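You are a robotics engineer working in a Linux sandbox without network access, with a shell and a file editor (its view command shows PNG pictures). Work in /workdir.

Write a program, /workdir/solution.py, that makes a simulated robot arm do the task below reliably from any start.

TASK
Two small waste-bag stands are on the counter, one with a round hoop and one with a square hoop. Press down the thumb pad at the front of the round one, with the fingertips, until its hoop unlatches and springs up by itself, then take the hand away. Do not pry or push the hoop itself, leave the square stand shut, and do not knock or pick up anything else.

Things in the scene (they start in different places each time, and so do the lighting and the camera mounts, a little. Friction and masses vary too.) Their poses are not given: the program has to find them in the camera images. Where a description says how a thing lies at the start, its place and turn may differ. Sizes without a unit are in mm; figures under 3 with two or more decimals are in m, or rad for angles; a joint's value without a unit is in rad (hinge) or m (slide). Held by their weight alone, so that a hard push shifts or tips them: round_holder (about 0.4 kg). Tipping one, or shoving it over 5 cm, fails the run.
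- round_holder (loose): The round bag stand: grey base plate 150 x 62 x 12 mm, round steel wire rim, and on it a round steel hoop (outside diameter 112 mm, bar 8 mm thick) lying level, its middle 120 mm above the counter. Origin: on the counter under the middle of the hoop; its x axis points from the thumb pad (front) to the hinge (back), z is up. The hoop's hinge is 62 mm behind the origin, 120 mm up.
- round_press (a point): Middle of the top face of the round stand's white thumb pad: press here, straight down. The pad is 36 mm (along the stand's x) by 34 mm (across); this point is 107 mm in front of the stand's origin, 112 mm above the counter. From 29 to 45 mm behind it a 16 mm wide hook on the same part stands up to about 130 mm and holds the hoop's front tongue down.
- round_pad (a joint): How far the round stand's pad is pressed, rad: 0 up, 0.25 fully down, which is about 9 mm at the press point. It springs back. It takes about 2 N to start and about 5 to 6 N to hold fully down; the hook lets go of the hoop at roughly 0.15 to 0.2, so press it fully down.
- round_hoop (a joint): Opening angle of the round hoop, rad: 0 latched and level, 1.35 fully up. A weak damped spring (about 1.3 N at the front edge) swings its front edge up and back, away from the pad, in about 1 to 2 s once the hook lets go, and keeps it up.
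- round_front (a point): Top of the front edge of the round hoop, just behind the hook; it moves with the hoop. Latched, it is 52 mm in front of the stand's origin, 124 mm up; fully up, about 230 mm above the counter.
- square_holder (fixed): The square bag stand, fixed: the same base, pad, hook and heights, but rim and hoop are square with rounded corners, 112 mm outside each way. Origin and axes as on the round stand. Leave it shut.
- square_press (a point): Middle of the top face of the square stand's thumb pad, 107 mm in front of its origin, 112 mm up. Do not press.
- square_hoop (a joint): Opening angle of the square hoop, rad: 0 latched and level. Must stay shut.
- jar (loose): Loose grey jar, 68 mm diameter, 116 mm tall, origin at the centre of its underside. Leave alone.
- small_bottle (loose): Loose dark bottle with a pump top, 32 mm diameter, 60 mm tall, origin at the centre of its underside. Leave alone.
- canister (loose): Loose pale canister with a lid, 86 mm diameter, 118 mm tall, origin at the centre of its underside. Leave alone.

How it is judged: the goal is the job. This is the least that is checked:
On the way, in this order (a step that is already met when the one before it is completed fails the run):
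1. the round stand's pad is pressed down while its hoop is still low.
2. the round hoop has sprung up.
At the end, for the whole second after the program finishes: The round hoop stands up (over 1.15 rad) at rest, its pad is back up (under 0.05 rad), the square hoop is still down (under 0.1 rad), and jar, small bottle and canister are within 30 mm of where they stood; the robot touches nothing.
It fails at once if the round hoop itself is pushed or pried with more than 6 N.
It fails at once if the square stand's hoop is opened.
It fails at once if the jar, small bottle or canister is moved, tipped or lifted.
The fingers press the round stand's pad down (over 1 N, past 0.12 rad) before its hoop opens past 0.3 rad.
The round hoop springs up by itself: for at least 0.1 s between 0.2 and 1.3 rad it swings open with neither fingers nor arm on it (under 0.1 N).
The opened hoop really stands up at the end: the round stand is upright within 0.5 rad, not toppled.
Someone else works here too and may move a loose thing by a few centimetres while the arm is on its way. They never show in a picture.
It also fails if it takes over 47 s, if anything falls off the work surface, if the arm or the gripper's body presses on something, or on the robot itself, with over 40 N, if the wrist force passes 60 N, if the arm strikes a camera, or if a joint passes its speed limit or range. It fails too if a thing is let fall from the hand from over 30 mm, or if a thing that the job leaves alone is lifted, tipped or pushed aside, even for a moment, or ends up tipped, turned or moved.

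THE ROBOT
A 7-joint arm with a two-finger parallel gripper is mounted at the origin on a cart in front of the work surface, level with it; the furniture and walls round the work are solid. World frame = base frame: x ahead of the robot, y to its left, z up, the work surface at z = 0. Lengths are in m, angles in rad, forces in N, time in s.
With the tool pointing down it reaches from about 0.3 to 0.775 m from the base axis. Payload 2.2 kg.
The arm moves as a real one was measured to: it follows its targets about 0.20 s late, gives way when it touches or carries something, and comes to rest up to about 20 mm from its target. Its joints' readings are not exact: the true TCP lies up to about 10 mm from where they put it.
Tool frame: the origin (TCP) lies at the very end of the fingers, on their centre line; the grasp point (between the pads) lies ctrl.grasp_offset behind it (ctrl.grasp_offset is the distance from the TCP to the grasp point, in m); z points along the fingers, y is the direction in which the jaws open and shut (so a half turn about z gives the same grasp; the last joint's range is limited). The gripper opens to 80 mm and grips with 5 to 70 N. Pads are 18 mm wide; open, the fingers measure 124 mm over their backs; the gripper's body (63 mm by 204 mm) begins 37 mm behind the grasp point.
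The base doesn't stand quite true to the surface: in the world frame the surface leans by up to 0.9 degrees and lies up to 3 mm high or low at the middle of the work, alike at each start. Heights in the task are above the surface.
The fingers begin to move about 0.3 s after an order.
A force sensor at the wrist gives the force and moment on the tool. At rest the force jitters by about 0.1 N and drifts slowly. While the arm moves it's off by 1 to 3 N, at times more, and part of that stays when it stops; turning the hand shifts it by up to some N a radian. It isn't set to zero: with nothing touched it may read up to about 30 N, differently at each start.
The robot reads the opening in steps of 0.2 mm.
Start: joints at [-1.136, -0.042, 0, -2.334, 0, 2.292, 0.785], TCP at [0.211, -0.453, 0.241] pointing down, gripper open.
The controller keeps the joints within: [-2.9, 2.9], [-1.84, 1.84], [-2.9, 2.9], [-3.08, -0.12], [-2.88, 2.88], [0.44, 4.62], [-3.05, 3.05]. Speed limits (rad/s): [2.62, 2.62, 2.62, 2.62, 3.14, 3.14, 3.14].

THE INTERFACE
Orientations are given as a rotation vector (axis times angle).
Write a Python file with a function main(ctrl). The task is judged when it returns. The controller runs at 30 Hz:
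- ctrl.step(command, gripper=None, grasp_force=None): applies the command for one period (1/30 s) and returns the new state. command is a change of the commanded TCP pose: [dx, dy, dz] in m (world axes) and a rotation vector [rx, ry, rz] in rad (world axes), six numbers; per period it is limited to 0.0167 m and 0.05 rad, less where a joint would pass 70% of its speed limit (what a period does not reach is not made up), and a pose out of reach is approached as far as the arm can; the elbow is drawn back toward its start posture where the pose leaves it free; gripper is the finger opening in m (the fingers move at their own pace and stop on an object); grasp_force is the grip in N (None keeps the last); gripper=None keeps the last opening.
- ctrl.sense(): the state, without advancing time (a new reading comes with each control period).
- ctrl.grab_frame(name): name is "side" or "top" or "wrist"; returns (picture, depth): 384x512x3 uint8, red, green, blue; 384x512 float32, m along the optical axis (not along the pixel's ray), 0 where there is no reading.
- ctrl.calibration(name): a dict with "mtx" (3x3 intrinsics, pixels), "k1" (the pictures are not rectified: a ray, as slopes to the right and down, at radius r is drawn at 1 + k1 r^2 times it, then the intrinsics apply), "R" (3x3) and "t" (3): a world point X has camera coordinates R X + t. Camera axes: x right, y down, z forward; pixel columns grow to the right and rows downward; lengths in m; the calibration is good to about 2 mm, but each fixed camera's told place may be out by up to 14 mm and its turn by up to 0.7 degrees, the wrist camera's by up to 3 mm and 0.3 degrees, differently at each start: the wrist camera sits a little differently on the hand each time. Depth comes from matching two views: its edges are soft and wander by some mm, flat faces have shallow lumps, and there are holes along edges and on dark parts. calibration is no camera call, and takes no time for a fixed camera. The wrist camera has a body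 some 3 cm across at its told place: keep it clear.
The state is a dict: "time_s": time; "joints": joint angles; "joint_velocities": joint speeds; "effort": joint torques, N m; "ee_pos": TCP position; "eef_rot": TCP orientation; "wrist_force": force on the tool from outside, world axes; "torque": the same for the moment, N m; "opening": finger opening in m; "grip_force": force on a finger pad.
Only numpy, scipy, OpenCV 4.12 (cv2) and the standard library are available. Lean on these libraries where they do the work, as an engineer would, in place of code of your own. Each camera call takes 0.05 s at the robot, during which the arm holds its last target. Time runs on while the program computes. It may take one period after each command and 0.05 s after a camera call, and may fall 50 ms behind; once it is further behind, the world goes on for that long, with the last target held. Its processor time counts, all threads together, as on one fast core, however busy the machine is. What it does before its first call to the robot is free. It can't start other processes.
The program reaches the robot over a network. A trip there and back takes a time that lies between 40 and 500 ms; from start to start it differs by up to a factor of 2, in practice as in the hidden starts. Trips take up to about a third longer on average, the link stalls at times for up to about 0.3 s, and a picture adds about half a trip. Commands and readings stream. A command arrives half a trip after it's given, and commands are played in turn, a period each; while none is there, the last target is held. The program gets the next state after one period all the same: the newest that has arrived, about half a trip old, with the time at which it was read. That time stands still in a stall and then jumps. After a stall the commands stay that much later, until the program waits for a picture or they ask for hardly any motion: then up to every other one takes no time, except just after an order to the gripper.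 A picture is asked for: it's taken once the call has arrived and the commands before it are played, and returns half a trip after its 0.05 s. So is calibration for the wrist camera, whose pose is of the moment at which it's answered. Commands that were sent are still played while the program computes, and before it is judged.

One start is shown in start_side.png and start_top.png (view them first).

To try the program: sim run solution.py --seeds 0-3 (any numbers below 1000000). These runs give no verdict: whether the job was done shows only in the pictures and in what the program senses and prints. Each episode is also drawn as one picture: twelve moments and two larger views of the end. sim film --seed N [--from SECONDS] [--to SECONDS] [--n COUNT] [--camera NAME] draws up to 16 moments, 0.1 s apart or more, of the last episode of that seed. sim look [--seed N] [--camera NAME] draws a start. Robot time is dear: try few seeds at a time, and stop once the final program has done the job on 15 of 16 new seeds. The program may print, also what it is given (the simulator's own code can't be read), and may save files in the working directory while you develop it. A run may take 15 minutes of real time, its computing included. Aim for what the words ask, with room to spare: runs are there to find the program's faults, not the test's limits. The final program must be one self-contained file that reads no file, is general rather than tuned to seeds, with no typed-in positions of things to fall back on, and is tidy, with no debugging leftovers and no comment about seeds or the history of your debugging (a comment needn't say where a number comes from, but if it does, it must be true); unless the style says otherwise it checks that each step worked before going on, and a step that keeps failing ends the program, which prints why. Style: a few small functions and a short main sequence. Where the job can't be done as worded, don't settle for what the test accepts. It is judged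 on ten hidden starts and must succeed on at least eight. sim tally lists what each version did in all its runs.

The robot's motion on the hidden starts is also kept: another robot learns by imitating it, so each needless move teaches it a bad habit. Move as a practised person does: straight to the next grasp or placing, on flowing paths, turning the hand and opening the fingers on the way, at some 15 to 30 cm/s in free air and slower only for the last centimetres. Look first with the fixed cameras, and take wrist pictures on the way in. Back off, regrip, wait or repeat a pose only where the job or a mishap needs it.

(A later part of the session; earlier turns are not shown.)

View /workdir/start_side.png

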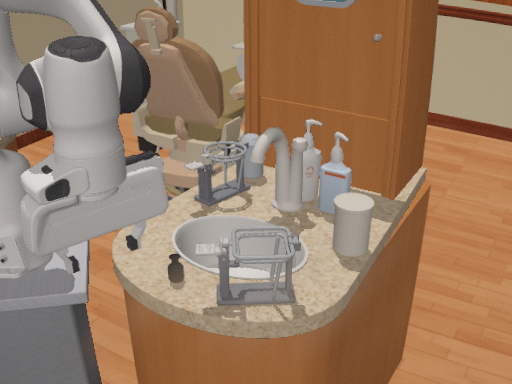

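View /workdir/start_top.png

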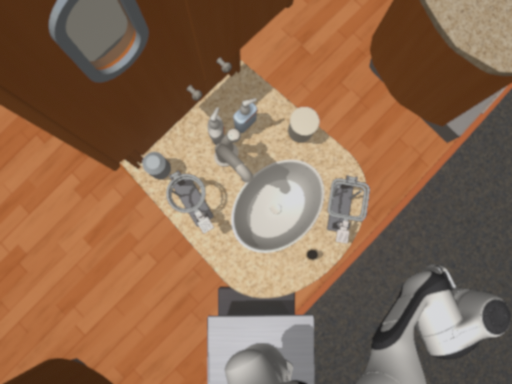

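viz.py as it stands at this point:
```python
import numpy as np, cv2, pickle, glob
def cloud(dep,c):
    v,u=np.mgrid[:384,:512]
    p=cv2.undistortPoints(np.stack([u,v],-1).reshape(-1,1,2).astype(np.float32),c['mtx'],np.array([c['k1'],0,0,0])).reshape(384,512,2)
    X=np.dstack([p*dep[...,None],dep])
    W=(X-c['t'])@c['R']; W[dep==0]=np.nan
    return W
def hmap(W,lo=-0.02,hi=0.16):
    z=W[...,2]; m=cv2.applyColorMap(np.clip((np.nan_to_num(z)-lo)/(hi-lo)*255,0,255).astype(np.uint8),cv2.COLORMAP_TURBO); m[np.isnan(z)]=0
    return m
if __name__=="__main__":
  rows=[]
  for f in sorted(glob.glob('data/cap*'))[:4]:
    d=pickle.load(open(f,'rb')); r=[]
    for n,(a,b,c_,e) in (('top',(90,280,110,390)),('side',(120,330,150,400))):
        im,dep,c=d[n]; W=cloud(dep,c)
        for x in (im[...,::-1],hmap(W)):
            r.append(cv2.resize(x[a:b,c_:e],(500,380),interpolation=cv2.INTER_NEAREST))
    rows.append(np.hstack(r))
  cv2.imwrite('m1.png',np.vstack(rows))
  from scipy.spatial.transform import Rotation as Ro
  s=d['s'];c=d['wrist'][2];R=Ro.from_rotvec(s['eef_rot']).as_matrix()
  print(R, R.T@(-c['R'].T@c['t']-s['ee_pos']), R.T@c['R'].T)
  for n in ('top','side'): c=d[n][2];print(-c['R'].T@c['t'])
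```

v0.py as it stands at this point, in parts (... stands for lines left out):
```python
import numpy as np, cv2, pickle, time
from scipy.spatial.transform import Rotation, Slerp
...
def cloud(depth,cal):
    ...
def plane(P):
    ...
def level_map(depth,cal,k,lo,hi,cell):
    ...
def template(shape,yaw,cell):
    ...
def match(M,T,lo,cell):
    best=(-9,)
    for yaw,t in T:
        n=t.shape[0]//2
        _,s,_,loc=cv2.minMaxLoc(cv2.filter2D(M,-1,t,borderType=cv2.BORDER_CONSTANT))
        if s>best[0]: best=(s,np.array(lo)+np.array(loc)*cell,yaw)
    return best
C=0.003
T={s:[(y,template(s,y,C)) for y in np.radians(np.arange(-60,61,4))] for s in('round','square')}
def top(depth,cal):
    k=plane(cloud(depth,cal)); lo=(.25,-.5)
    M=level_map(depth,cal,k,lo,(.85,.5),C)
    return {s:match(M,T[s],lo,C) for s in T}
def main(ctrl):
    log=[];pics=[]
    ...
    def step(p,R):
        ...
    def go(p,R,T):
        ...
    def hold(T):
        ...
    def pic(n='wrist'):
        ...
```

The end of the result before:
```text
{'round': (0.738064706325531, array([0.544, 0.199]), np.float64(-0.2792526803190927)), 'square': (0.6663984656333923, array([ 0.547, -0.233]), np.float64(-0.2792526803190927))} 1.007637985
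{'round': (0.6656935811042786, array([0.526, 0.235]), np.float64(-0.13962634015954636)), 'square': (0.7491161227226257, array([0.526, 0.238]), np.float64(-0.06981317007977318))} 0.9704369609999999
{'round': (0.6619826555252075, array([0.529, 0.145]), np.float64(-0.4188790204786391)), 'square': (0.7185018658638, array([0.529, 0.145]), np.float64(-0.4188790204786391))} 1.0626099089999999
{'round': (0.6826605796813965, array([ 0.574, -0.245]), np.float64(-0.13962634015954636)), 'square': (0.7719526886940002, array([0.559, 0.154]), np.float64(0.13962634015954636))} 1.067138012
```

```bash
cd /workdir; python - <<'E'
s=open('v0.py').read()
s=s.replace("    return {s:match(M,T[s],lo,C) for s in T}","""    q=match(M,T['square'],lo,C)
    cv2.circle(M,tuple(int(v) for v in (q[1]-lo)/C),30,0,-1)
    return {'square':q,'round':match(M,T['round'],lo,C)}""").replace("np.arange(-60,61,4)","np.arange(-36,37,4)")
open('v0.py','w').write(s)
E
python v0.py; sim run v0.py --seeds 0-1
```

```text
{'square': (0.6663984656333923, array([ 0.547, -0.233]), np.float64(-0.2792526803190927)), 'round': (0.738064706325531, array([0.544, 0.199]), np.float64(-0.2792526803190927))} 0.847732033
{'square': (0.7491161227226257, array([0.526, 0.238]), np.float64(-0.06981317007977318)), 'round': (0.5860058069229126, array([ 0.523, -0.257]), np.float64(-0.13962634015954636))} 0.889047906
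{'square': (0.7185018658638, array([0.529, 0.145]), np.float64(-0.4188790204786391)), 'round': (0.6241635680198669, array([ 0.529, -0.281]), np.float64(0.06981317007977318))} 0.9665171140000002
{'square': (0.7719526886940002, array([0.559, 0.154]), np.float64(0.13962634015954636)), 'round': (0.6826605796813965, array([ 0.574, -0.245]), np.float64(-0.13962634015954636))} 0.8539387569999999
seed 0: ran (20.5 s, 0.19 s of it while the program computed)
  peaks (forces smoothed over 0.04 s; joint_speed as a share of its limit): {'wrist_N': 12.42, 'joint_speed': 0.64}
  printed:
    {'square': (0.7719526886940002, array([0.559, 0.154]), np.float64(0.13962634015954636)), 'round': (0.6826605796813965, array([ 0.574, -0.245]), np.float64(-0.13962634015954636))} 0.4083
    err [-0.00573967  0.00378546 -0.00074453]
seed 1: ran (20.85 s, 0.22 s of it while the program computed)
  peaks (forces smoothed over 0.04 s; joint_speed as a share of its limit): {'wrist_N': 3.62, 'joint_speed': 0.3}
  printed:
    {'square': (0.7491161227226257, array([0.526, 0.238]), np.float64(-0.06981317007977318)), 'round': (0.5860058069229126, array([ 0.523, -0.257]), np.float64(-0.13962634015954636))} 0.4
    err [-0.0048173   0.00445512 -0.00063488]
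seed 0 drawn, picture: /workdir/pics/film_6_0.png
seed 1 drawn, picture: /workdir/pics/film_6_1.png
2 run
```

View /workdir/pics/film_6_0.png

```bash
cd /workdir; ls data; cat > an.py <<'E'
import sys; from viz import *
from scipy.spatial.transform import Rotation as Ro
np.set_printoptions(precision=1,suppress=True,linewidth=200)
rows=[]
for f in sorted(glob.glob('data/run*')):
    log,pics,pad,yaw=pickle.load(open(f,'rb')); print(f,pad*1000,yaw)
    f0=log[0][2]['wrist_force']
    for i,(p,R,s) in enumerate(log):
        if i%6==0: print(i,round(s['time_s'],2),(p-pad)*1000,(s['ee_pos']-p)*1000,s['wrist_force']-f0,np.degrees((Ro.from_rotvec(s['eef_rot'])*Ro.from_rotvec(R).inv()).as_rotvec()),round(s['opening'],3))
    print(np.round(log[200][2]['joints'],2).tolist())
    w=[p for p in pics if p[0]=='wrist']
    for k in (1,3,4,6):
        pass
    rows.append(np.hstack([w[k][1][...,::-1] for k in (1,3,4,6)]))
    rows.append(np.hstack([hmap(cloud(w[k][2],w[k][3]),0.08,0.16) for k in (1,3,4,6)]))
cv2.imwrite('m1.png',np.vstack(rows))
E
python an.py
```

View /workdir/m1.png

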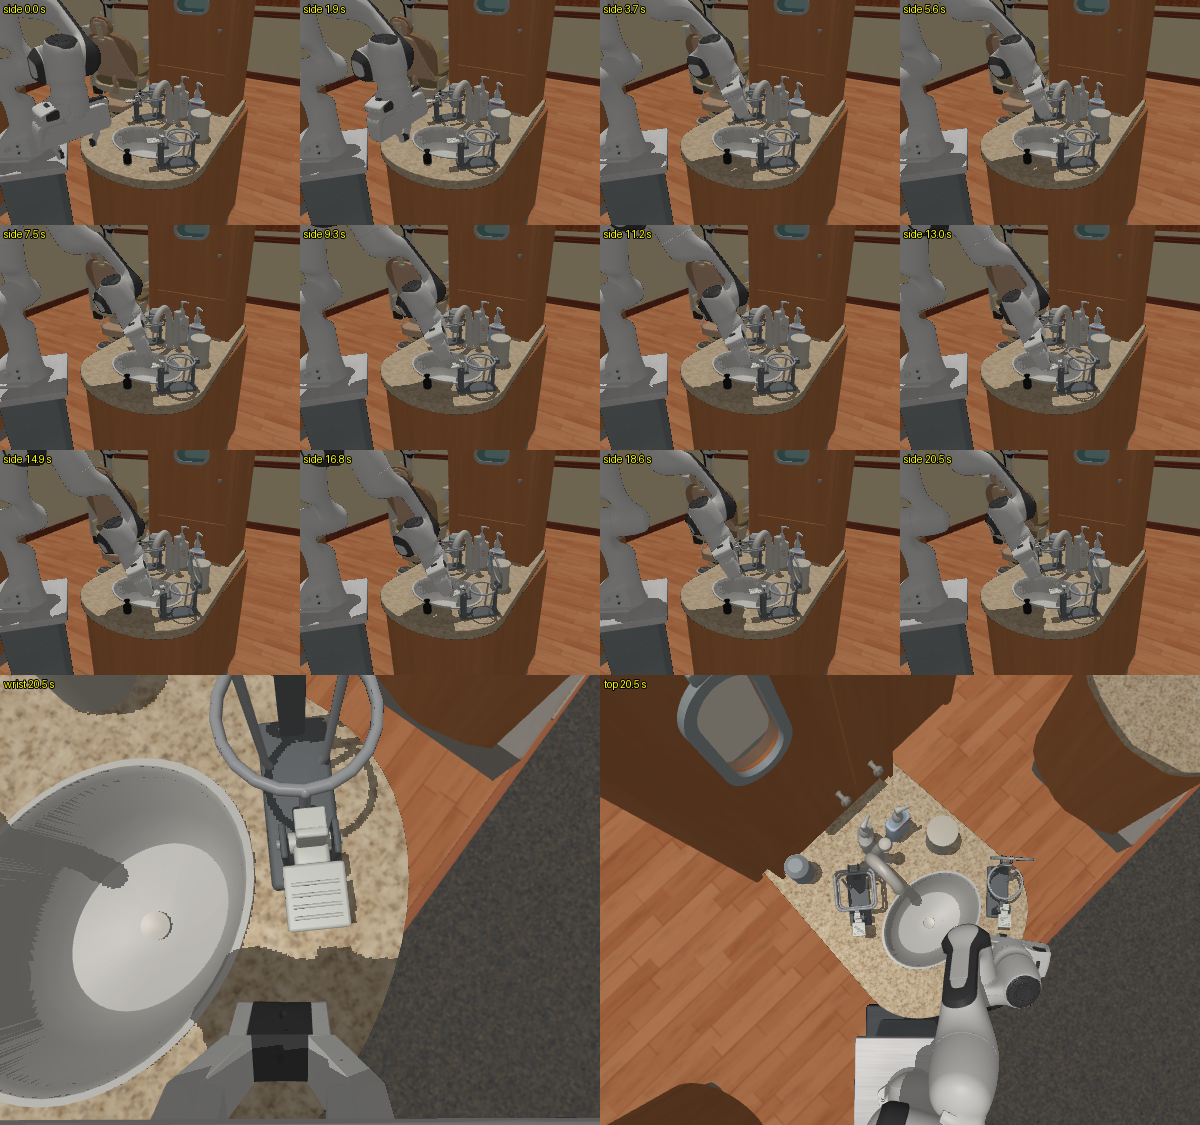

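```text
cap0_48188.pkl
cap1_48340.pkl
cap2_48350.pkl
cap3_50927.pkl
run_523_-257.pkl
run_574_-245.pkl
data/run_523_-257.pkl [ 417.  -242.1  112. ] -0.13962634015954636
0 0.43 [-207.4 -209.1  126.2] [-0.1 -0.1  0. ] [0. 0. 0.] [ 0.  0. -0.] 0.081
6 0.63 [-204.3 -206.   125.8] [-3.2 -3.2  0.4] [0.  0.1 0.1] [ 0.2  0.3 -0.9] 0.081
12 0.83 [-197.1 -198.7  124.9] [-10.2 -10.1   1. ] [-0.2  0.   0.4] [ 0.8  1.1 -2.8] 0.08
18 1.03 [-186.3 -187.8  123.5] [-17.1 -17.4   0.4] [-0.3 -0.5  1. ] [ 1.8  2.3 -4.9] 0.064
24 1.23 [-172.6 -174.   121.8] [-21.2 -24.9  -1.6] [-0.2  0.1  0.1] [ 2.3  3.4 -6.3] 0.044
30 1.43 [-156.5 -157.8  119.8] [-24.5 -30.5  -2.1] [ 1.3  0.5 -0.2] [ 2.7  3.9 -7.5] 0.025
36 1.63 [-138.8 -139.9  117.5] [-26.1 -33.   -1.5] [-0.3  0.8 -0.2] [ 2.9  4.2 -8.2] 0.004
42 1.83 [-119.9 -120.8  115.1] [-27.7 -34.7  -1.1] [0.2 0.5 1.5] [ 3.2  4.3 -8.8] 0.001
48 2.03 [-100.5 -101.3  112.7] [-28.5 -35.3  -0.9] [0.3 0.8 0.3] [ 3.3  4.4 -9.1] 0.001
54 2.23 [-81.2 -81.9 110.3] [-28.6 -34.8  -0.9] [ 1.7  0.8 -0.1] [ 3.4  4.4 -9.1] 0.001
60 2.43 [-62.6 -63.1 107.9] [-27.9 -33.4  -0.9] [-0.3 -0.3  0.3] [ 3.4  4.3 -8.9] 0.001
66 2.63 [-45.4 -45.7 105.7] [-26.3 -30.9  -1.1] [0.4 0.7 1. ] [ 3.3  4.1 -8.3] 0.001
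72 2.83 [-30.  -30.3 103.8] [-23.5 -26.9  -1.1] [0.5 0.8 0.7] [ 3.1  3.8 -7.5] 0.001
78 3.03 [-17.2 -17.4 102.2] [-20.1 -21.2   0. ] [0.8 0.8 0.3] [ 2.8  3.3 -6.4] 0.001
84 3.23 [ -7.5  -7.6 101. ] [-16.7 -15.    1.6] [ 0.7  1.2 -0.3] [ 2.4  2.6 -5. ] 0.001
90 3.43 [ -1.6  -1.6 100.2] [-12.4  -8.8   2.3] [0.5 0.9 1. ] [ 2.   1.9 -3.4] 0.001
96 4.0 [  0.   0. 100.] [-3.2  2.3 -0.6] [0.1 1.2 0.6] [ 1.1  0.8 -0.2] 0.001
102 4.19 [  0.   0. 100.] [-3.5  1.9 -0.6] [-0.   1.   0.5] [ 1.   0.8 -0.1] 0.001
108 4.4 [  0.   0. 100.] [-3.5  1.8 -0.6] [-0.   1.1  0.5] [ 1.1  0.8 -0.1] 0.001
114 4.6 [  0.   0. 100.] [-3.4  1.8 -0.5] [0.2 1.  0.3] [ 1.1  0.8 -0.1] 0.001
120 5.17 [ 0.  0. 95.] [-3.1  1.9  4.6] [0.  1.1 0.4] [ 1.2  0.7 -0.1] 0.001
126 5.37 [ 0.   0.  76.7] [-3.1  1.8 22.5] [0.1 1.  1.1] [ 1.1  0.6 -0.2] 0.001
132 5.57 [ 0.   0.  61.4] [-3.3  2.5 28.9] [1.3 1.3 1.7] [ 1.3  0.2 -0.2] 0.001
138 5.77 [ 0.  0. 60.] [-6.4  4.9 11.1] [-0.2  1.4  0.2] [ 1.4  0.3 -0.2] 0.001
144 5.96 [ 0.  0. 60.] [-7.6  5.4 -1. ] [-0.3  1.1 -0.1] [ 1.3  0.7 -0. ] 0.001
150 6.17 [ 0.  0. 60.] [-6.1  4.2 -1.9] [-0.   0.8  0.6] [1.2 0.7 0. ] 0.001
156 6.73 [ 0.   0.  56.8] [-5.5  3.9  1.8] [-0.3  1.1  0.6] [1.2 0.6 0. ] 0.001
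162 6.93 [ 0.   0.  45.4] [-5.9  3.8 13. ] [-0.1  1.4  0.7] [ 1.3  0.5 -0. ] 0.001
168 7.13 [ 0.   0.  35.9] [-7.8  3.  17.5] [-0.3  1.5  1.5] [ 1.5  0.2 -0.2] 0.001
174 7.33 [ 0.  0. 35.] [-8.7  3.2  7.6] [-0.3  0.9  0.8] [ 1.5  0.1 -0.1] 0.001
180 7.53 [ 0.  0. 35.] [-7.2  3.6 -0. ] [-0.   0.9  0.1] [1.4 0.4 0. ] 0.001
186 7.73 [ 0.  0. 35.] [-5.4  4.  -0.9] [0.3 1.  0.9] [1.3 0.4 0.1] 0.001
192 8.31 [ 0.   0.  33.7] [-4.9  4.4  0.7] [0.2 1.  0.9] [1.3 0.4 0.2] 0.001
198 8.51 [ 0.   0.  31.7] [-4.9  4.6  2.6] [0.2 0.8 0.9] [1.3 0.4 0.1] 0.001
204 8.71 [ 0.   0.  29.7] [-5.2  4.9  3.5] [0.1 0.8 0.6] [1.3 0.3 0.1] 0.001
210 8.91 [ 0.   0.  27.7] [-5.3  5.   3.5] [-0.2  0.9  0.5] [1.3 0.3 0.1] 0.001
216 9.11 [ 0.   0.  25.7] [-5.3  4.9  3.5] [0.2 0.6 0.6] [1.3 0.3 0.1] 0.001
222 9.31 [ 0.   0.  23.7] [-5.3  4.9  3.5] [0.2 1.3 0.6] [1.3 0.3 0.1] 0.001
228 9.5 [ 0.   0.  21.7] [-5.2  4.9  3.7] [0.2 1.  0.5] [1.3 0.3 0.1] 0.001
234 9.71 [ 0.   0.  19.7] [-5.2  4.8  3.6] [0.3 1.2 0.9] [1.3 0.3 0.1] 0.001
240 9.91 [ 0.   0.  17.7] [-5.2  4.8  3.7] [-0.1  1.   0.6] [1.3 0.2 0.1] 0.001
246 10.11 [ 0.   0.  15.7] [-5.1  4.8  3.7] [0. 1. 1.] [1.3 0.2 0.2] 0.001
252 10.31 [ 0.   0.  13.7] [-5.1  4.8  3.8] [0.4 0.9 0.6] [1.3 0.2 0.2] 0.001
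258 10.51 [ 0.   0.  11.7] [-5.   4.7  3.8] [0.6 1.  0.8] [1.3 0.2 0.2] 0.001
264 10.71 [0.  0.  9.7] [-5.   4.7  3.9] [0.3 0.9 0.7] [1.3 0.2 0.2] 0.001
270 10.91 [0.  0.  7.7] [-5.   4.7  3.9] [0.5 1.2 0.7] [1.3 0.2 0.2] 0.001
276 11.11 [0.  0.  5.7] [-4.9  4.7  4. ] [0.2 1.2 0.7] [1.3 0.2 0.2] 0.001
282 11.31 [0.  0.  3.7] [-4.9  4.6  4. ] [0.1 1.1 0.6] [1.3 0.1 0.2] 0.001
288 11.51 [0.  0.  1.7] [-4.8  4.6  4.1] [0.5 0.7 0.5] [1.3 0.1 0.2] 0.001
294 11.71 [ 0.   0.  -0.3] [-4.8  4.6  4.1] [0.2 0.7 0.4] [1.3 0.1 0.2] 0.001
300 11.91 [ 0.   0.  -2.3] [-4.7  4.6  4.2] [0.1 1.3 1.2] [1.3 0.1 0.2] 0.001
306 12.1 [ 0.   0.  -4.3] [-4.5  4.9  4.6] [0.4 1.3 0.6] [1.3 0.  0.2] 0.001
312 12.31 [ 0.   0.  -6.3] [-4.4  5.   4.6] [0.2 1.4 1.2] [ 1.3 -0.   0.2] 0.001
318 12.51 [ 0.   0.  -8.3] [-4.3  5.   4.7] [-0.1  1.5  1.7] [ 1.3 -0.   0.2] 0.001
324 12.71 [  0.    0.  -10.3] [-4.2  5.   4.9] [0.  1.5 1.9] [ 1.4 -0.1  0.3] 0.001
330 12.91 [  0.    0.  -12.3] [-4.2  5.   5.1] [0.3 1.7 1.3] [ 1.4 -0.1  0.3] 0.001
336 13.11 [  0.    0.  -14.3] [-4.1  5.   5.6] [-0.2  2.1  2.2] [ 1.4 -0.2  0.3] 0.001
342 13.31 [  0.    0.  -16.3] [-4.2  5.   6.2] [-0.1  2.2  2.3] [ 1.4 -0.3  0.3] 0.001
348 13.51 [  0.    0.  -18.3] [-4.3  5.1  6.5] [-0.6  2.2  2.9] [ 1.4 -0.3  0.2] 0.001
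354 13.71 [  0.    0.  -20.3] [-4.3  5.2  6.8] [-0.7  2.2  2.5] [ 1.4 -0.4  0.2] 0.001
360 13.91 [  0.    0.  -22.3] [-4.3  5.3  7. ] [-0.6  2.2  2.6] [ 1.4 -0.4  0.2] 0.001
366 14.11 [  0.    0.  -24.3] [-4.4  5.3  7.3] [-0.7  2.3  3.2] [ 1.4 -0.4  0.2] 0.001
372 14.31 [  0.    0.  -26.3] [-4.4  5.3  7.6] [-0.8  2.6  3.4] [ 1.3 -0.4  0.2] 0.001
378 14.51 [  0.    0.  -28.3] [-4.3  5.4  8. ] [-1.   3.   3.2] [ 1.3 -0.4  0.2] 0.001
384 14.71 [  0.    0.  -30.3] [-4.4  5.3  8.4] [-0.4  2.8  3.5] [ 1.2 -0.4  0.2] 0.001
390 14.91 [  0.    0.  -31.7] [-3.9  5.1  8.1] [-0.7  2.7  3.7] [ 1.1 -0.4  0.1] 0.001
396 15.11 [  0.    0.  -31.7] [-3.8  4.8  6.2] [-0.5  2.1  3.6] [ 1.  -0.4  0.1] 0.001
402 15.31 [  0.    0.  -31.7] [-3.6  4.4  5.2] [-0.5  2.6  3. ] [ 0.9 -0.3  0.1] 0.001
408 15.88 [  0.    0.  -31.7] [-3.6  4.1  5.1] [-0.3  2.4  3.1] [ 0.7 -0.2  0.1] 0.001
414 16.07 [  0.    0.  -31.7] [-3.6  3.9  5.1] [-0.4  2.3  3.1] [ 0.6 -0.1  0.1] 0.001
420 16.27 [  0.    0.  -31.7] [-3.7  3.7  5.2] [-0.3  2.4  3.2] [ 0.6 -0.1  0.1] 0.001
426 16.48 [  0.    0.  -31.7] [-3.7  3.6  5.2] [-0.4  2.4  3.2] [ 0.5 -0.1  0.1] 0.001
432 16.68 [  0.    0.  -31.7] [-3.8  3.5  5.2] [-0.4  2.4  3.2] [ 0.4 -0.   0.1] 0.001
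438 17.23 [ -2.9   0.4 -25.7] [-0.9  2.8 -0.7] [-0.2  2.4  3.5] [0.3 0.  0.1] 0.001
444 17.43 [-12.1   1.7  -7.3] [  8.1   1.3 -19.1] [0.1 2.4 3.2] [0.3 0.  0.1] 0.001
450 17.64 [-23.7   3.3  16.3] [ 18.2  -5.  -40.7] [-0.   1.  -0.3] [-0.   0.4  0.3] 0.001
456 17.84 [-34.1   4.8  37.3] [ 23.5  -9.9 -47.1] [0.6 1.4 0.2] [-0.2  0.8  0.4] 0.001
462 18.04 [-39.5   5.5  48.1] [ 20.3 -10.8 -32.8] [0.5 1.5 0.5] [-0.7  0.8  0.3] 0.001
468 18.24 [-39.6   5.6  48.3] [ 11.3  -6.9 -12.3] [0.6 1.6 1.7] [-0.8  0.5  0.2] 0.001
474 18.43 [-39.6   5.6  48.3] [ 4.7 -2.8 -4.3] [-0.1  1.1  0.9] [-0.6  0.2  0.1] 0.001
480 18.64 [-39.6   5.6  48.3] [ 2.2 -1.3 -4.3] [0.4 0.9 0.7] [-0.5  0.3  0.1] 0.001
[-0.41, 0.05, -0.01, -2.62, 1.12, 2.99, -0.58]
data/run_574_-245.pkl [ 468.  -230.1  112. ] -0.13962634015954636
0 0.43 [-258.4 -221.   126.2] [-0.1 -0.1  0. ] [0. 0. 0.] [ 0.  0. -0.] 0.081
6 0.64 [-254.5 -217.8  125.8] [-3.9 -3.4  0.4] [-0.1 -0.   0.2] [ 0.2  0.3 -0.9] 0.081
12 0.82 [-245.5 -210.1  124.9] [-12.9 -11.    1.3] [-0.3 -0.2  0.1] [ 0.8  1.1 -2.8] 0.081
18 1.04 [-232.1 -198.6  123.5] [-22.5 -19.1   1.1] [-0.3  0.2  0.4] [ 1.8  2.3 -5.1] 0.067
24 1.24 [-215.  -183.9  121.8] [-28.6 -27.3  -0.7] [-0.8  0.3 -0.1] [ 2.3  3.5 -6.7] 0.047
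30 1.44 [-195.  -166.8  119.8] [-32.6 -33.3  -1.7] [-0.2 -0.8 -0.3] [ 2.8  4.1 -8. ] 0.027
36 1.64 [-172.9 -147.9  117.5] [-36.  -37.1  -1.2] [0.1 0.  1.2] [ 3.1  4.4 -8.9] 0.007
42 1.84 [-149.4 -127.8  115.1] [-38.4 -39.1  -0.6] [-0.4 -0.  -0.3] [ 3.3  4.6 -9.5] 0.001
48 2.04 [-125.2 -107.1  112.7] [-39.8 -39.9  -0.4] [ 0.2  0.2 -0.4] [ 3.4  4.7 -9.9] 0.001
54 2.23 [-101.2  -86.5  110.3] [-42.  -41.2  -0.1] [-1.2 -0.2  0.2] [  3.6   4.9 -10.4] 0.001
60 2.43 [-78.  -66.7 107.9] [-40.2 -38.8  -0.2] [-0.4  0.2 -1. ] [ 3.5  4.7 -9.9] 0.001
66 2.63 [-56.5 -48.3 105.7] [-38.8 -35.7   0.7] [-0.8 -0.2 -0.4] [ 3.4  4.4 -9.4] 0.001
72 2.84 [-37.4 -32.  103.8] [-36.1 -30.1   3.1] [-1.  -0.3 -0.3] [ 3.   3.9 -8.3] 0.001
78 3.04 [-21.4 -18.3 102.2] [-32.7 -24.8   4.6] [-1.1  0.   0.5] [ 2.7  3.4 -7.2] 0.001
84 3.24 [ -9.4  -8.  101. ] [-28.4 -18.8   3.1] [-0.8 -0.5 -0.2] [ 2.4  2.9 -5.8] 0.001
90 3.43 [ -2.   -1.7 100.2] [-24.  -11.8   0.9] [-1.3 -0.1 -0.1] [ 1.9  2.4 -4.2] 0.001
96 4.11 [ -0.   0. 100.] [-7.6  3.3 -1.8] [-1.4 -0.1 -0.5] [ 0.9  1.1 -0.2] 0.001
102 4.3 [ -0.   0. 100.] [-7.5  3.3 -1.7] [-1.4 -0.2 -0.4] [ 0.8  1.1 -0.2] 0.001
108 4.5 [ -0.   0. 100.] [-7.6  3.  -1.7] [-1.2 -0.3 -0.5] [ 0.8  1.1 -0.2] 0.001
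114 4.71 [ -0.   0. 100.] [-7.7  2.9 -1.7] [-1.4 -0.4 -0.4] [ 0.9  1.  -0.2] 0.001
120 5.36 [-0.  0. 95.] [-7.5  3.1  3.4] [-1.5 -0.3 -0.2] [ 0.9  1.  -0.2] 0.001
126 5.56 [ 0.   0.  76.7] [-7.5  3.  21.5] [-1.3 -0.4 -0.1] [ 0.9  1.  -0.2] 0.001
132 5.76 [ 0.   0.  61.4] [-7.3  3.4 30.1] [-1.1 -0.7  0.1] [ 1.   0.7 -0.2] 0.001
138 5.96 [ 0.  0. 60.] [-9.2  3.7 13.3] [-0.9 -0.2 -0.4] [ 1.2  0.6 -0.3] 0.001
144 6.16 [ 0.  0. 60.] [-9.9  1.9 -0.7] [-1.5 -0.3 -0.8] [ 1.2  1.  -0.2] 0.001
150 6.34 [ 0.  0. 60.] [-8.3  1.  -2.4] [-1.1 -0.4 -0.7] [ 1.1  1.  -0.1] 0.001
156 7.01 [ 0.   0.  56.8] [-7.1  1.4  1.5] [-1.3 -0.3 -0.4] [ 1.1  0.9 -0.1] 0.001
162 7.22 [ 0.   0.  45.4] [-7.1  1.5 12.9] [-1.4 -0.2 -0.5] [ 1.1  0.9 -0.1] 0.001
168 7.42 [ 0.   0.  35.9] [-7.4  3.  19.1] [-1.8 -0.4 -0.1] [ 1.2  0.6 -0.1] 0.001
174 7.62 [ 0.  0. 35.] [-7.7  5.5  9.4] [-1.3 -0.2 -0.7] [ 1.2  0.6 -0. ] 0.001
180 7.82 [ 0.  0. 35.] [-7.4  5.1  0.3] [-1.1 -0.  -0.8] [1.1 0.8 0.1] 0.001
186 8.02 [ 0.  0. 35.] [-6.4  3.9 -1.3] [-1.3 -0.6 -0.4] [1.1 0.8 0.1] 0.001
192 8.68 [ 0.   0.  33.7] [-5.7  3.8  0.6] [-1.3 -0.4 -0.4] [1.2 0.7 0. ] 0.001
198 8.88 [ 0.   0.  31.7] [-5.7  3.8  2.6] [-1.3 -0.5 -0.5] [1.1 0.6 0. ] 0.001
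204 9.07 [ 0.   0.  29.7] [-5.9  4.1  3.7] [-1.6 -0.7 -0.4] [1.1 0.6 0.1] 0.001
210 9.28 [ 0.   0.  27.7] [-6.3  4.2  3.6] [-1.3 -0.2  0. ] [1.1 0.7 0.1] 0.001
216 9.45 [ 0.   0.  25.7] [-6.3  4.2  3.8] [-1.2 -0.4 -0.5] [1.1 0.7 0.1] 0.001
222 9.68 [ 0.   0.  23.7] [-6.3  4.1  3.6] [-1.3 -0.9 -0.2] [1.1 0.6 0.1] 0.001
228 9.87 [ 0.   0.  21.7] [-6.2  4.1  4. ] [-1.3 -0.5 -0.6] [1.1 0.6 0.1] 0.001
234 10.07 [ 0.   0.  19.7] [-6.2  4.1  4.2] [-1.3 -0.4 -0.4] [1.1 0.6 0.1] 0.001
240 10.27 [ 0.   0.  17.7] [-6.2  4.1  4.2] [-1.4 -0.4 -0.6] [1.1 0.6 0.1] 0.001
246 10.47 [ 0.   0.  15.7] [-6.2  4.1  4.3] [-0.9 -0.  -0.4] [1.1 0.6 0.1] 0.001
252 10.68 [ 0.   0.  13.7] [-6.1  4.1  4.2] [-1.1 -0.4 -0. ] [1.1 0.6 0.1] 0.001
258 10.88 [ 0.   0.  11.7] [-6.1  4.   4.3] [-1.4 -0.4 -0.2] [1.1 0.6 0.1] 0.001
264 11.07 [0.  0.  9.7] [-6.1  4.   4.3] [-1.4 -0.3 -0.8] [1.1 0.6 0.1] 0.001
270 11.28 [0.  0.  7.7] [-6.   4.   4.4] [-1.8 -0.4 -0.5] [1.1 0.6 0.1] 0.001
276 11.47 [0.  0.  5.7] [-6.   4.   4.4] [-1.2 -0.4 -1.1] [1.1 0.6 0.1] 0.001
282 11.68 [0.  0.  3.7] [-5.9  3.9  4.5] [-1.4 -0.7 -0.3] [1.1 0.6 0.1] 0.001
288 11.88 [0.  0.  1.7] [-5.9  3.9  5.3] [-2.2 -0.1  1. ] [1.  0.5 0.1] 0.001
294 12.07 [ 0.   0.  -0.3] [-6.1  3.9  6.5] [-2.   0.3  1.2] [0.9 0.4 0.1] 0.001
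300 12.28 [ 0.   0.  -2.3] [-6.4  3.9  6.9] [-2.7  0.4  1.5] [0.9 0.4 0.1] 0.001
306 12.47 [ 0.   0.  -4.3] [-6.7  4.   7.3] [-2.9  0.7  2.1] [0.9 0.4 0.1] 0.001
312 12.68 [ 0.   0.  -6.3] [-7.   4.   7.6] [-3.   0.3  2.1] [0.8 0.4 0.1] 0.001
318 12.88 [ 0.   0.  -8.3] [-7.2  4.   8. ] [-3.3  0.5  2.7] [ 0.8  0.4 -0. ] 0.001
324 13.07 [  0.    0.  -10.3] [-7.4  4.   8.6] [-2.8  0.5  3. ] [ 0.8  0.3 -0.2] 0.001
330 13.28 [  0.    0.  -12.3] [-7.6  4.   9.1] [-3.6  0.3  2.8] [ 0.9  0.2 -0.5] 0.001
336 13.47 [  0.    0.  -14.3] [-7.2  3.6  9.6] [-3.6  0.9  3.4] [ 0.7  0.2 -0.1] 0.001
342 13.67 [  0.    0.  -16.3] [-6.1  2.5 11.3] [-3.5  0.8  5.1] [0.3 0.1 0.5] 0.001
348 13.87 [  0.    0.  -18.3] [-4.4  0.8 13.1] [-4.4  0.9  6.7] [ 0.1 -0.1  0.6] 0.001
354 14.07 [  0.    0.  -19.3] [-2.3 -1.2 14. ] [-4.5  1.   8. ] [-0.1 -0.3  0.5] 0.001
360 14.27 [  0.    0.  -19.3] [-1.1 -2.5 13.9] [-5.3  0.7  9.4] [-0.3 -0.4  0.5] 0.001
366 14.47 [  0.    0.  -19.3] [-0.7 -2.9 13.8] [-5.   0.9  9.4] [-0.3 -0.4  0.5] 0.001
372 15.17 [  0.    0.  -19.3] [-0.7 -2.8 13.8] [-5.   0.8  9.4] [-0.4 -0.3  0.4] 0.001
378 15.35 [  0.    0.  -19.3] [-0.6 -2.8 13.7] [-5.3  0.8  9.8] [-0.4 -0.3  0.4] 0.001
384 15.57 [  0.    0.  -19.3] [-0.6 -2.7 13.6] [-5.8  1.2 10.5] [-0.4 -0.2  0.5] 0.001
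390 15.76 [  0.    0.  -19.3] [-0.6 -2.6 13.6] [-5.7  1.2 10.8] [-0.5 -0.2  0.4] 0.001
396 15.95 [  0.    0.  -19.3] [-0.5 -2.6 13.7] [-5.4  0.9  9.5] [-0.4 -0.2  0.4] 0.001
402 16.69 [ -4.1   0.6 -11. ] [ 3.6 -3.   5.4] [-5.2  0.3  8.7] [-0.4 -0.1  0.3] 0.001
408 16.88 [-13.9   2.    8.8] [ 13.3  -4.5 -14.4] [-4.   1.   8.5] [-0.4 -0.1  0.4] 0.001
414 17.08 [-25.7   3.6  32.5] [ 24.7  -6.  -35.3] [ 0.5 -1.2  2.5] [-0.  -0.5  0.3] 0.001
420 17.29 [-35.5   5.   52.3] [ 29.9  -4.8 -40.1] [-1.4 -0.3 -1.1] [ 0.8 -1.4  0.3] 0.001
426 17.49 [-39.6   5.6  60.7] [ 23.2  -3.  -23.1] [-0.7  0.1 -1.2] [ 1.8 -2.  -0.4] 0.001
432 17.69 [-39.6   5.6  60.7] [ 8.3 -3.6 -4.8] [-2.2 -0.2  0.1] [ 2.2 -1.9 -0.9] 0.001
438 17.89 [-39.6   5.6  60.7] [ 0.5 -2.4 -1.6] [-0.9  0.5 -0.5] [ 0.9 -0.4 -0.4] 0.001
444 18.09 [-39.6   5.6  60.7] [ 0.2 -0.5  0.1] [-1.2 -0.2 -0.2] [ 0.1 -0.1  0.1] 0.001
[-0.54, 0.14, 0.17, -2.53, 0.91, 3.03, -0.33]
```

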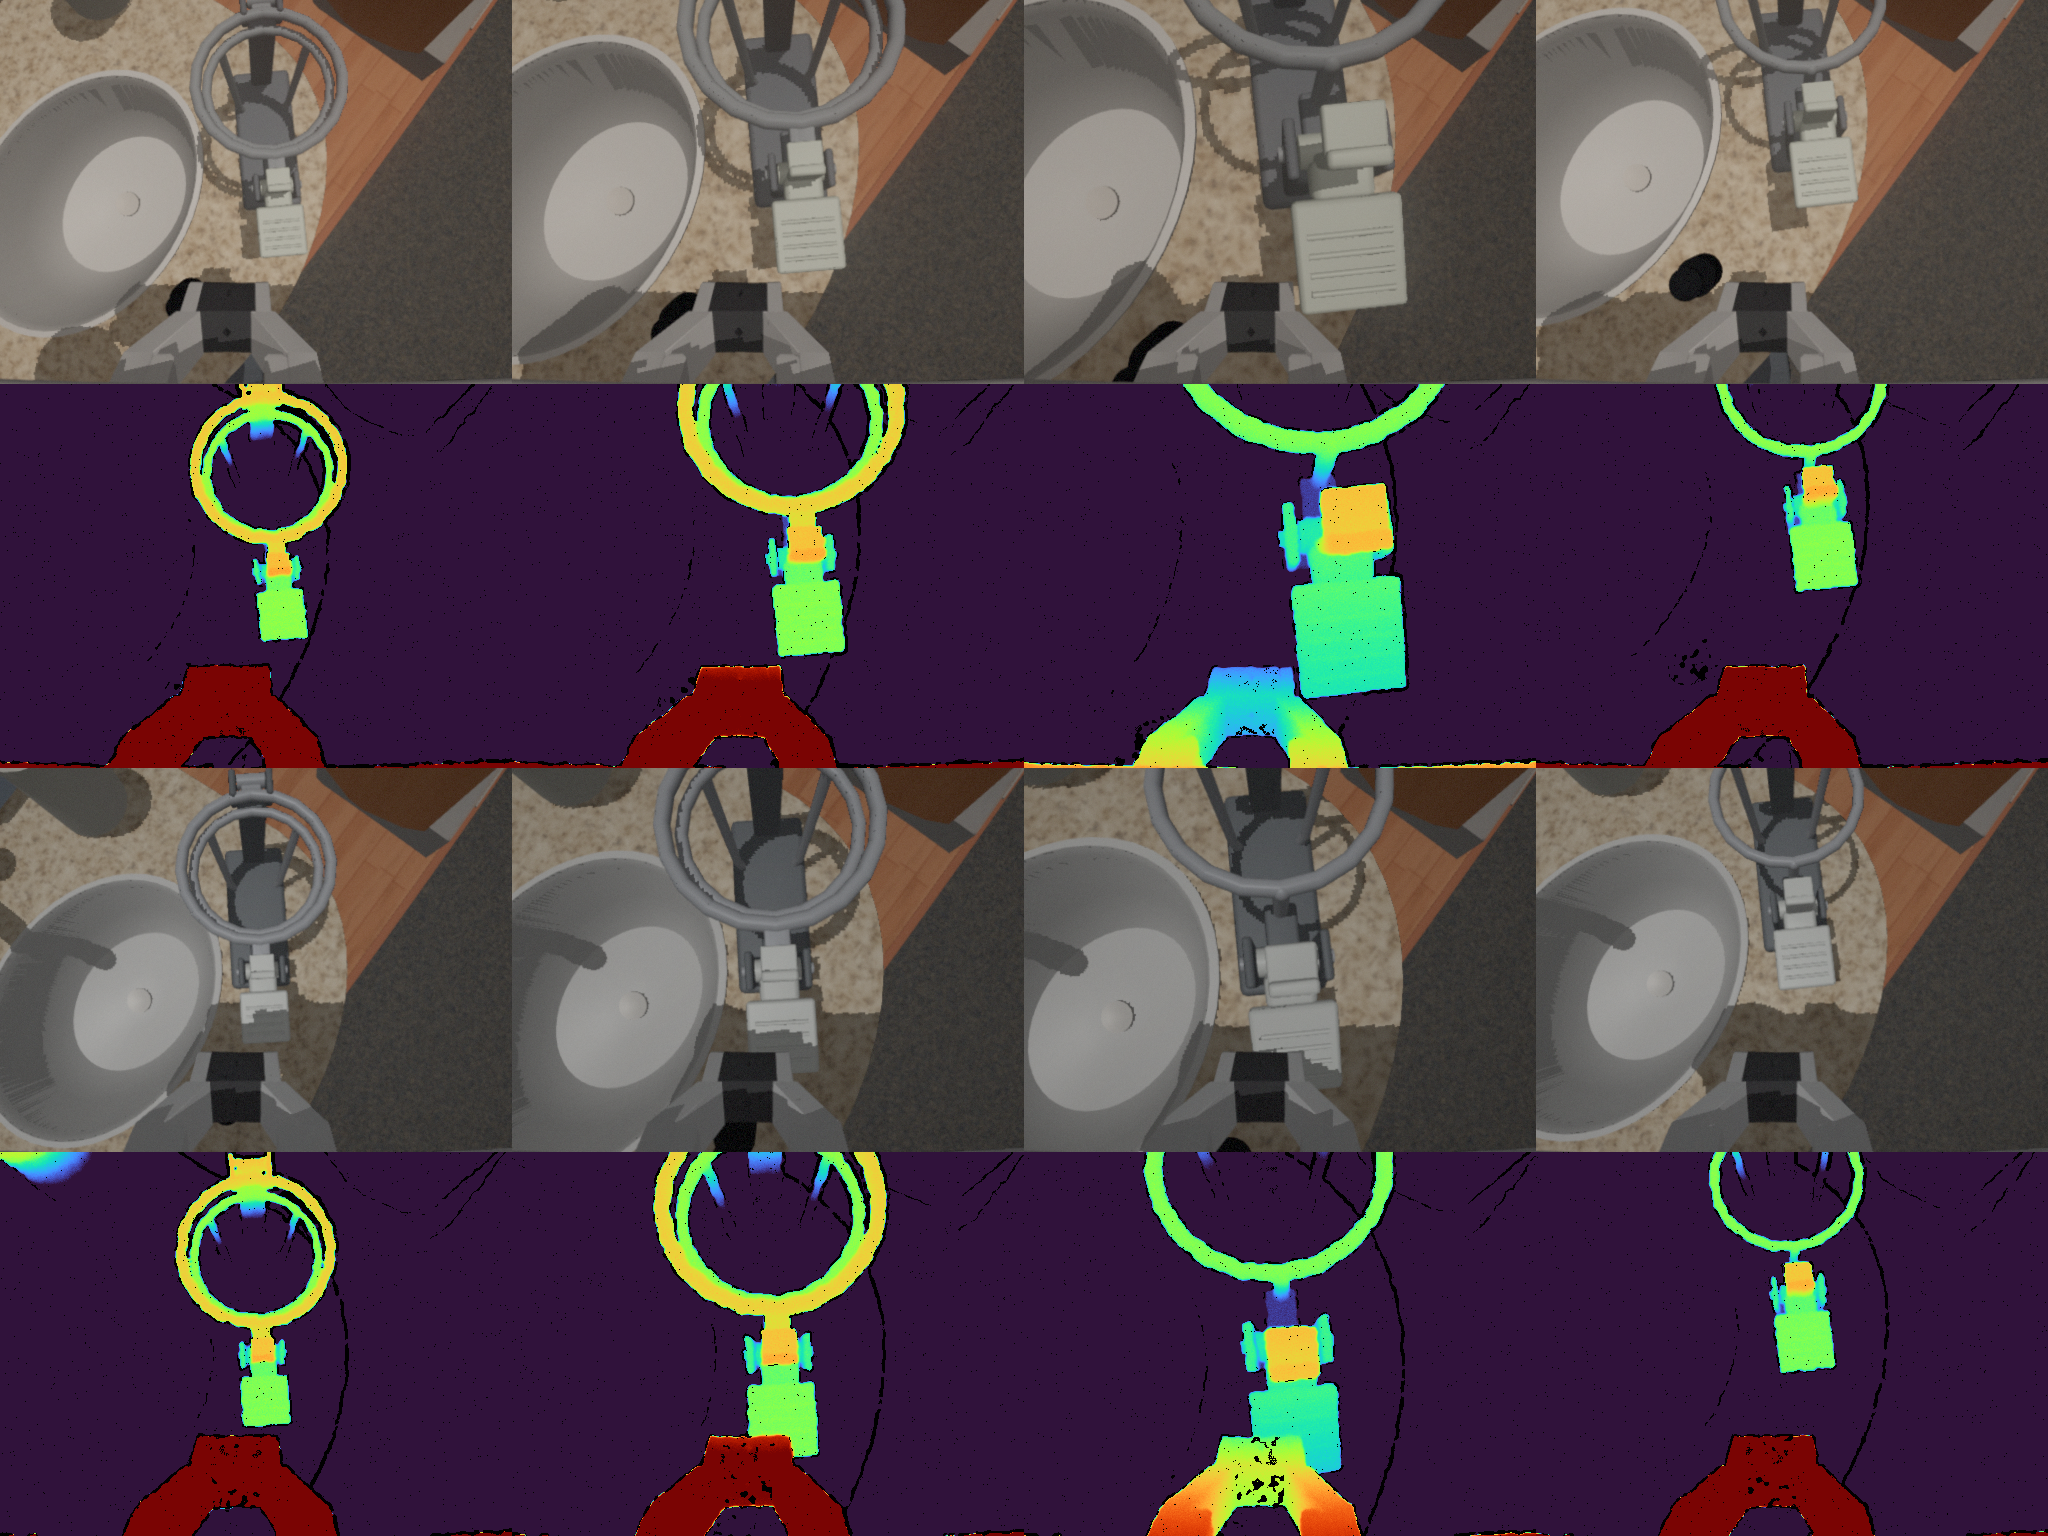

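```bash
cd /workdir; cat > an2.py <<'E'
from viz import *
from scipy.spatial.transform import Rotation as Ro
np.set_printoptions(precision=2,suppress=True,linewidth=200)
for f in sorted(glob.glob('data/run*')):
    log,pics,pad,yaw=pickle.load(open(f,'rb')); print(f)
    for i,(p,R,s) in enumerate(log):
        if i%12==0 and not 200<i<380: print(i,s['joints'],s['joint_velocities'])
    for n,im,dep,c,s,s2 in pics:
        if n!='wrist':continue
        R=Ro.from_rotvec(s2['eef_rot']).as_matrix()
        print(s['time_s'],s2['time_s'],(s2['ee_pos']-s['ee_pos'])*1000,R.T@(-c['R'].T@c['t']-s2['ee_pos'])*1000)
        W=cloud(dep,c); T=(W-s2['ee_pos'])@R*1000
        m=(abs(T[...,0])<20)&(abs(T[...,1])<25)&(T[...,2]>-10)&(T[...,2]<3)
        if m.sum(): print('   tip',np.percentile(T[m],[2,50,98],axis=0).T.ravel())
        m=(np.linalg.norm(W[...,:2]-pad[:2],axis=-1)<.035)&(abs(W[...,2]-.112)<.01)&(T[...,2]>3)
        print('   pad',np.median(W[m],0)*1000)
E
python an2.py
```

```text
data/run_523_-257.pkl
0 [-1.14 -0.04  0.   -2.34  0.    2.29  0.79] [0. 0. 0. 0. 0. 0. 0.]
12 [-1.14 -0.04  0.   -2.34  0.    2.29  0.79] [-0.   -0.    0.02 -0.01 -0.   -0.   -0.  ]
24 [-1.12 -0.04  0.02 -2.36  0.    2.32  0.76] [ 0.08 -0.04  0.05 -0.12  0.06  0.16 -0.15]
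36 [-1.07 -0.08  0.04 -2.43  0.05  2.4   0.67] [ 0.15 -0.12  0.06 -0.21  0.16  0.24 -0.28]
48 [-1.   -0.13  0.06 -2.52  0.13  2.51  0.54] [ 0.23 -0.1   0.04 -0.21  0.23  0.28 -0.37]
60 [-0.89 -0.16  0.07 -2.6   0.23  2.62  0.38] [ 0.3  -0.04  0.   -0.15  0.29  0.28 -0.42]
72 [-0.76 -0.16  0.07 -2.64  0.36  2.73  0.21] [ 0.31  0.    0.   -0.09  0.34  0.24 -0.44]
84 [-0.64 -0.16  0.06 -2.67  0.49  2.81  0.04] [ 0.3   0.   -0.07 -0.04  0.32  0.15 -0.41]
96 [-0.51 -0.14  0.01 -2.67  0.62  2.87 -0.13] [ 0.01 -0.   -0.01 -0.    0.    0.   -0.02]
108 [-0.5  -0.14  0.01 -2.67  0.62  2.87 -0.14] [ 0.04 -0.   -0.04  0.    0.    0.   -0.  ]
120 [-0.48 -0.14 -0.02 -2.67  0.62  2.87 -0.14] [ 0. -0. -0. -0. -0.  0. -0.]
132 [-0.45 -0.12 -0.04 -2.67  0.7   2.9  -0.2 ] [ 0.19  0.2  -0.09 -0.    0.58  0.19 -0.49]
144 [-0.4  -0.04 -0.05 -2.66  0.88  2.96 -0.37] [ 0.01  0.1  -0.    0.05  0.09  0.03 -0.1 ]
156 [-0.4  -0.03 -0.05 -2.66  0.89  2.96 -0.37] [ 0.  0.  0. -0.  0. -0.  0.]
168 [-0.4  -0.01 -0.05 -2.65  0.97  2.96 -0.44] [ 0.02  0.13  0.01  0.05  0.5   0.05 -0.45]
180 [-0.4   0.05 -0.03 -2.62  1.11  2.99 -0.57] [-0.    0.08  0.03  0.05  0.05  0.03 -0.05]
192 [-0.4   0.05 -0.02 -2.62  1.11  2.99 -0.57] [-0. -0.  0. -0.  0. -0.  0.]
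384 [-0.46  0.24  0.07 -2.49  1.65  3.03 -1.1 ] [ 0.05  0.03 -0.05  0.03  0.08 -0.   -0.07]
396 [-0.44  0.25  0.04 -2.48  1.68  3.03 -1.13] [ 0.06  0.03 -0.06  0.02  0.05  0.   -0.05]
408 [-0.41  0.26  0.02 -2.47  1.69  3.03 -1.13] [ 0. -0. -0.  0. -0.  0. -0.]
420 [-0.4   0.26  0.01 -2.47  1.69  3.03 -1.13] [ 0.04  0.   -0.04  0.    0.    0.   -0.  ]
432 [-0.39  0.26 -0.01 -2.47  1.69  3.03 -1.13] [ 0.03  0.   -0.03  0.    0.   -0.    0.  ]
444 [-0.37  0.26 -0.02 -2.47  1.69  3.03 -1.13] [ 0.01 -0.   -0.02  0.   -0.   -0.    0.  ]
456 [-0.37  0.2  -0.04 -2.52  1.51  3.03 -0.98] [ 0.   -0.41 -0.05 -0.32 -0.86 -0.    0.8 ]
468 [-0.38  0.01 -0.06 -2.67  1.17  3.02 -0.66] [-0.03 -0.38 -0.01 -0.28 -0.52 -0.05  0.49]
480 [-0.38 -0.04 -0.06 -2.71  1.12  3.01 -0.61] [ 0.    0.   -0.   -0.01 -0.01 -0.    0.01]
3.85 3.9667 [ 0.25  0.27 -0.24] [ 73.72   7.12 -92.35]
   tip [ -5.37   7.17   8.22 -16.84  -1.69  13.32  -9.92  -7.55   0.25]
   pad [ 427.09 -261.43  117.06]
4.9083 5.0333 [0.05 0.04 0.02] [ 73.71   7.13 -92.35]
   tip [ -3.6    7.22   8.27 -17.26  -1.36  13.1   -9.92  -7.53   0.29]
   pad [ 425.47 -262.57  117.77]
6.475 6.6 [-0.   -0.    0.01] [ 73.71   7.12 -92.34]
   tip [ -2.35   7.15   8.2  -17.1   -1.81  12.62  -9.92  -7.56   0.15]
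   pad [ 425.67 -262.32  117.34]
8.05 8.175 [-0.09 -0.13 -0.01] [ 73.72   7.11 -92.34]
   tip [ -2.57   7.17   8.15 -17.65  -1.26  12.83  -9.92  -7.57   0.45]
   pad [ 425.76 -262.3   117.11]
15.5917 15.7083 [0.05 0.03 0.05] [ 73.7    7.12 -92.34]
   tip [ -3.31   7.21   8.37 -17.47  -1.24  14.83  -9.93  -7.65   1.41]
   pad [nan nan nan]
16.9417 17.075 [ 0.    0.01 -0.01] [ 73.71   7.12 -92.34]
   tip [ -8.61   7.13   8.9  -17.41  -1.05  16.09  -9.9   -7.46   0.94]
   pad [nan nan nan]
18.9167 19.0333 [-0.06 -0.07 -0.02] [ 73.72   7.12 -92.35]
   tip [ -3.32   7.2    8.27 -16.93  -1.61  13.22  -9.89  -7.5    1.25]
   pad [ 424.85 -263.83  117.  ]
data/run_574_-245.pkl
0 [-1.14 -0.04  0.   -2.34 -0.    2.29  0.79] [ 0. -0.  0.  0. -0.  0.  0.]
12 [-1.14 -0.04  0.   -2.34  0.    2.29  0.79] [-0.   -0.    0.01 -0.01  0.   -0.   -0.  ]
24 [-1.12 -0.04  0.02 -2.36  0.    2.31  0.77] [ 0.09 -0.02  0.07 -0.1   0.04  0.15 -0.11]
36 [-1.07 -0.07  0.05 -2.42  0.04  2.39  0.7 ] [ 0.17 -0.1   0.08 -0.19  0.15  0.24 -0.23]
48 [-0.99 -0.11  0.08 -2.49  0.11  2.5   0.6 ] [ 0.24 -0.06  0.08 -0.17  0.21  0.29 -0.3 ]
60 [-0.88 -0.12  0.11 -2.55  0.2   2.62  0.47] [ 0.29 -0.    0.05 -0.11  0.25  0.3  -0.35]
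72 [-0.76 -0.12  0.12 -2.58  0.31  2.73  0.32] [ 0.3   0.01  0.02 -0.05  0.28  0.24 -0.38]
84 [-0.65 -0.09  0.12 -2.59  0.42  2.82  0.17] [ 0.24  0.09 -0.    0.    0.27  0.2  -0.37]
96 [-0.55 -0.05  0.12 -2.57  0.54  2.89  0.  ] [ 0.    0.    0.    0.    0.    0.   -0.01]
108 [-0.55 -0.05  0.12 -2.57  0.54  2.89  0.  ] [ 0.03 -0.   -0.04 -0.    0.    0.   -0.  ]
120 [-0.52 -0.05  0.09 -2.57  0.54  2.89  0.  ] [ 0.  0. -0.  0. -0.  0.  0.]
132 [-0.51 -0.03  0.09 -2.57  0.59  2.91 -0.04] [ 0.07  0.17  0.   -0.    0.41  0.17 -0.35]
144 [-0.49  0.05  0.09 -2.56  0.74  2.97 -0.18] [-0.    0.12  0.01  0.05  0.08  0.05 -0.1 ]
156 [-0.49  0.06  0.09 -2.55  0.75  2.98 -0.19] [-0. -0.  0.  0. -0.  0. -0.]
168 [-0.49  0.07  0.1  -2.55  0.79  2.99 -0.22] [-0.    0.1   0.07  0.01  0.34  0.1  -0.29]
180 [-0.51  0.13  0.15 -2.54  0.91  3.03 -0.33] [-0.06  0.09  0.06  0.05  0.05  0.03 -0.07]
192 [-0.53  0.14  0.17 -2.53  0.91  3.03 -0.33] [-0. -0.  0. -0. -0.  0.  0.]
384 [-1.03  0.33  0.64 -2.53  0.68  3.24 -0.23] [-0.03 -0.   -0.   -0.03 -0.22  0.01  0.19]
396 [-1.04  0.33  0.64 -2.54  0.6   3.25 -0.16] [-0.03 -0.   -0.   -0.02 -0.2   0.    0.17]
408 [-1.06  0.33  0.64 -2.55  0.51  3.25 -0.09] [-0.05  0.    0.02 -0.02 -0.17 -0.    0.13]
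420 [-1.25  0.29  0.82 -2.59  0.47  3.22 -0.06] [-1.05 -0.29  1.   -0.21  0.   -0.25 -0.  ]
432 [-1.77  0.09  1.36 -2.63  0.85  3.05 -0.31] [-0.43 -0.73  0.48  0.01  1.41 -0.62 -1.07]
444 [-1.67 -0.03  1.28 -2.63  0.96  2.98 -0.38] [ 0.47  0.   -0.47 -0.01 -0.   -0.    0.  ]
3.9167 4.0667 [ 0.7   0.22 -0.27] [ 73.71   7.12 -92.34]
   tip [ -4.47   6.22   7.11 -13.91   1.46  16.15  -9.89  -7.46   0.76]
   pad [ 470.43 -239.23  115.71]
5.075 5.225 [0.03 0.04 0.01] [ 73.71   7.12 -92.35]
   tip [ -0.44   6.22   7.14 -13.54   1.79  15.69  -9.87  -7.47  -0.48]
   pad [ 467.16 -241.12  116.39]
6.725 6.8833 [0.05 0.06 0.01] [ 73.71   7.11 -92.34]
   tip [ -4.75   6.19   7.22 -14.85   1.97  16.15  -9.83  -7.52   0.19]
   pad [ 468.93 -241.36  116.4 ]
8.3833 8.5333 [-0.03 -0.07  0.01] [ 73.72   7.1  -92.35]
   tip [ -3.37   6.19   7.17 -14.23   2.39  16.58  -9.91  -7.23   1.21]
   pad [ 470.75 -243.07  116.36]
14.8083 14.9667 [0.01 0.03 0.02] [ 73.71   7.12 -92.34]
   tip [ -9.32   6.4   17.18 -10.77  11.22  24.52  -9.53   0.93   2.91]
   pad [ 484.73 -247.63  110.15]
16.2583 16.4833 [-0.01  0.02  0.01] [ 73.72   7.11 -92.34]
   tip [ -9.12   6.52  17.16 -11.02  11.05  24.52  -9.51   0.91   2.91]
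   pad [ 484.85 -247.34  110.09]
18.3833 18.55 [0.25 0.86 0.08] [ 73.71   7.12 -92.34]
   tip [ -3.95   6.24   7.17 -14.36   0.85  16.36  -9.9   -7.36   1.1 ]
   pad [ 472.8  -246.22  115.96]
numpy/_core/fromnumeric.py:3860: RuntimeWarning: Mean of empty slice.
  return _methods._mean(a, axis=axis, dtype=dtype,
numpy/_core/_methods.py:136: RuntimeWarning: invalid value encountered in divide
  ret = um.true_divide(
```

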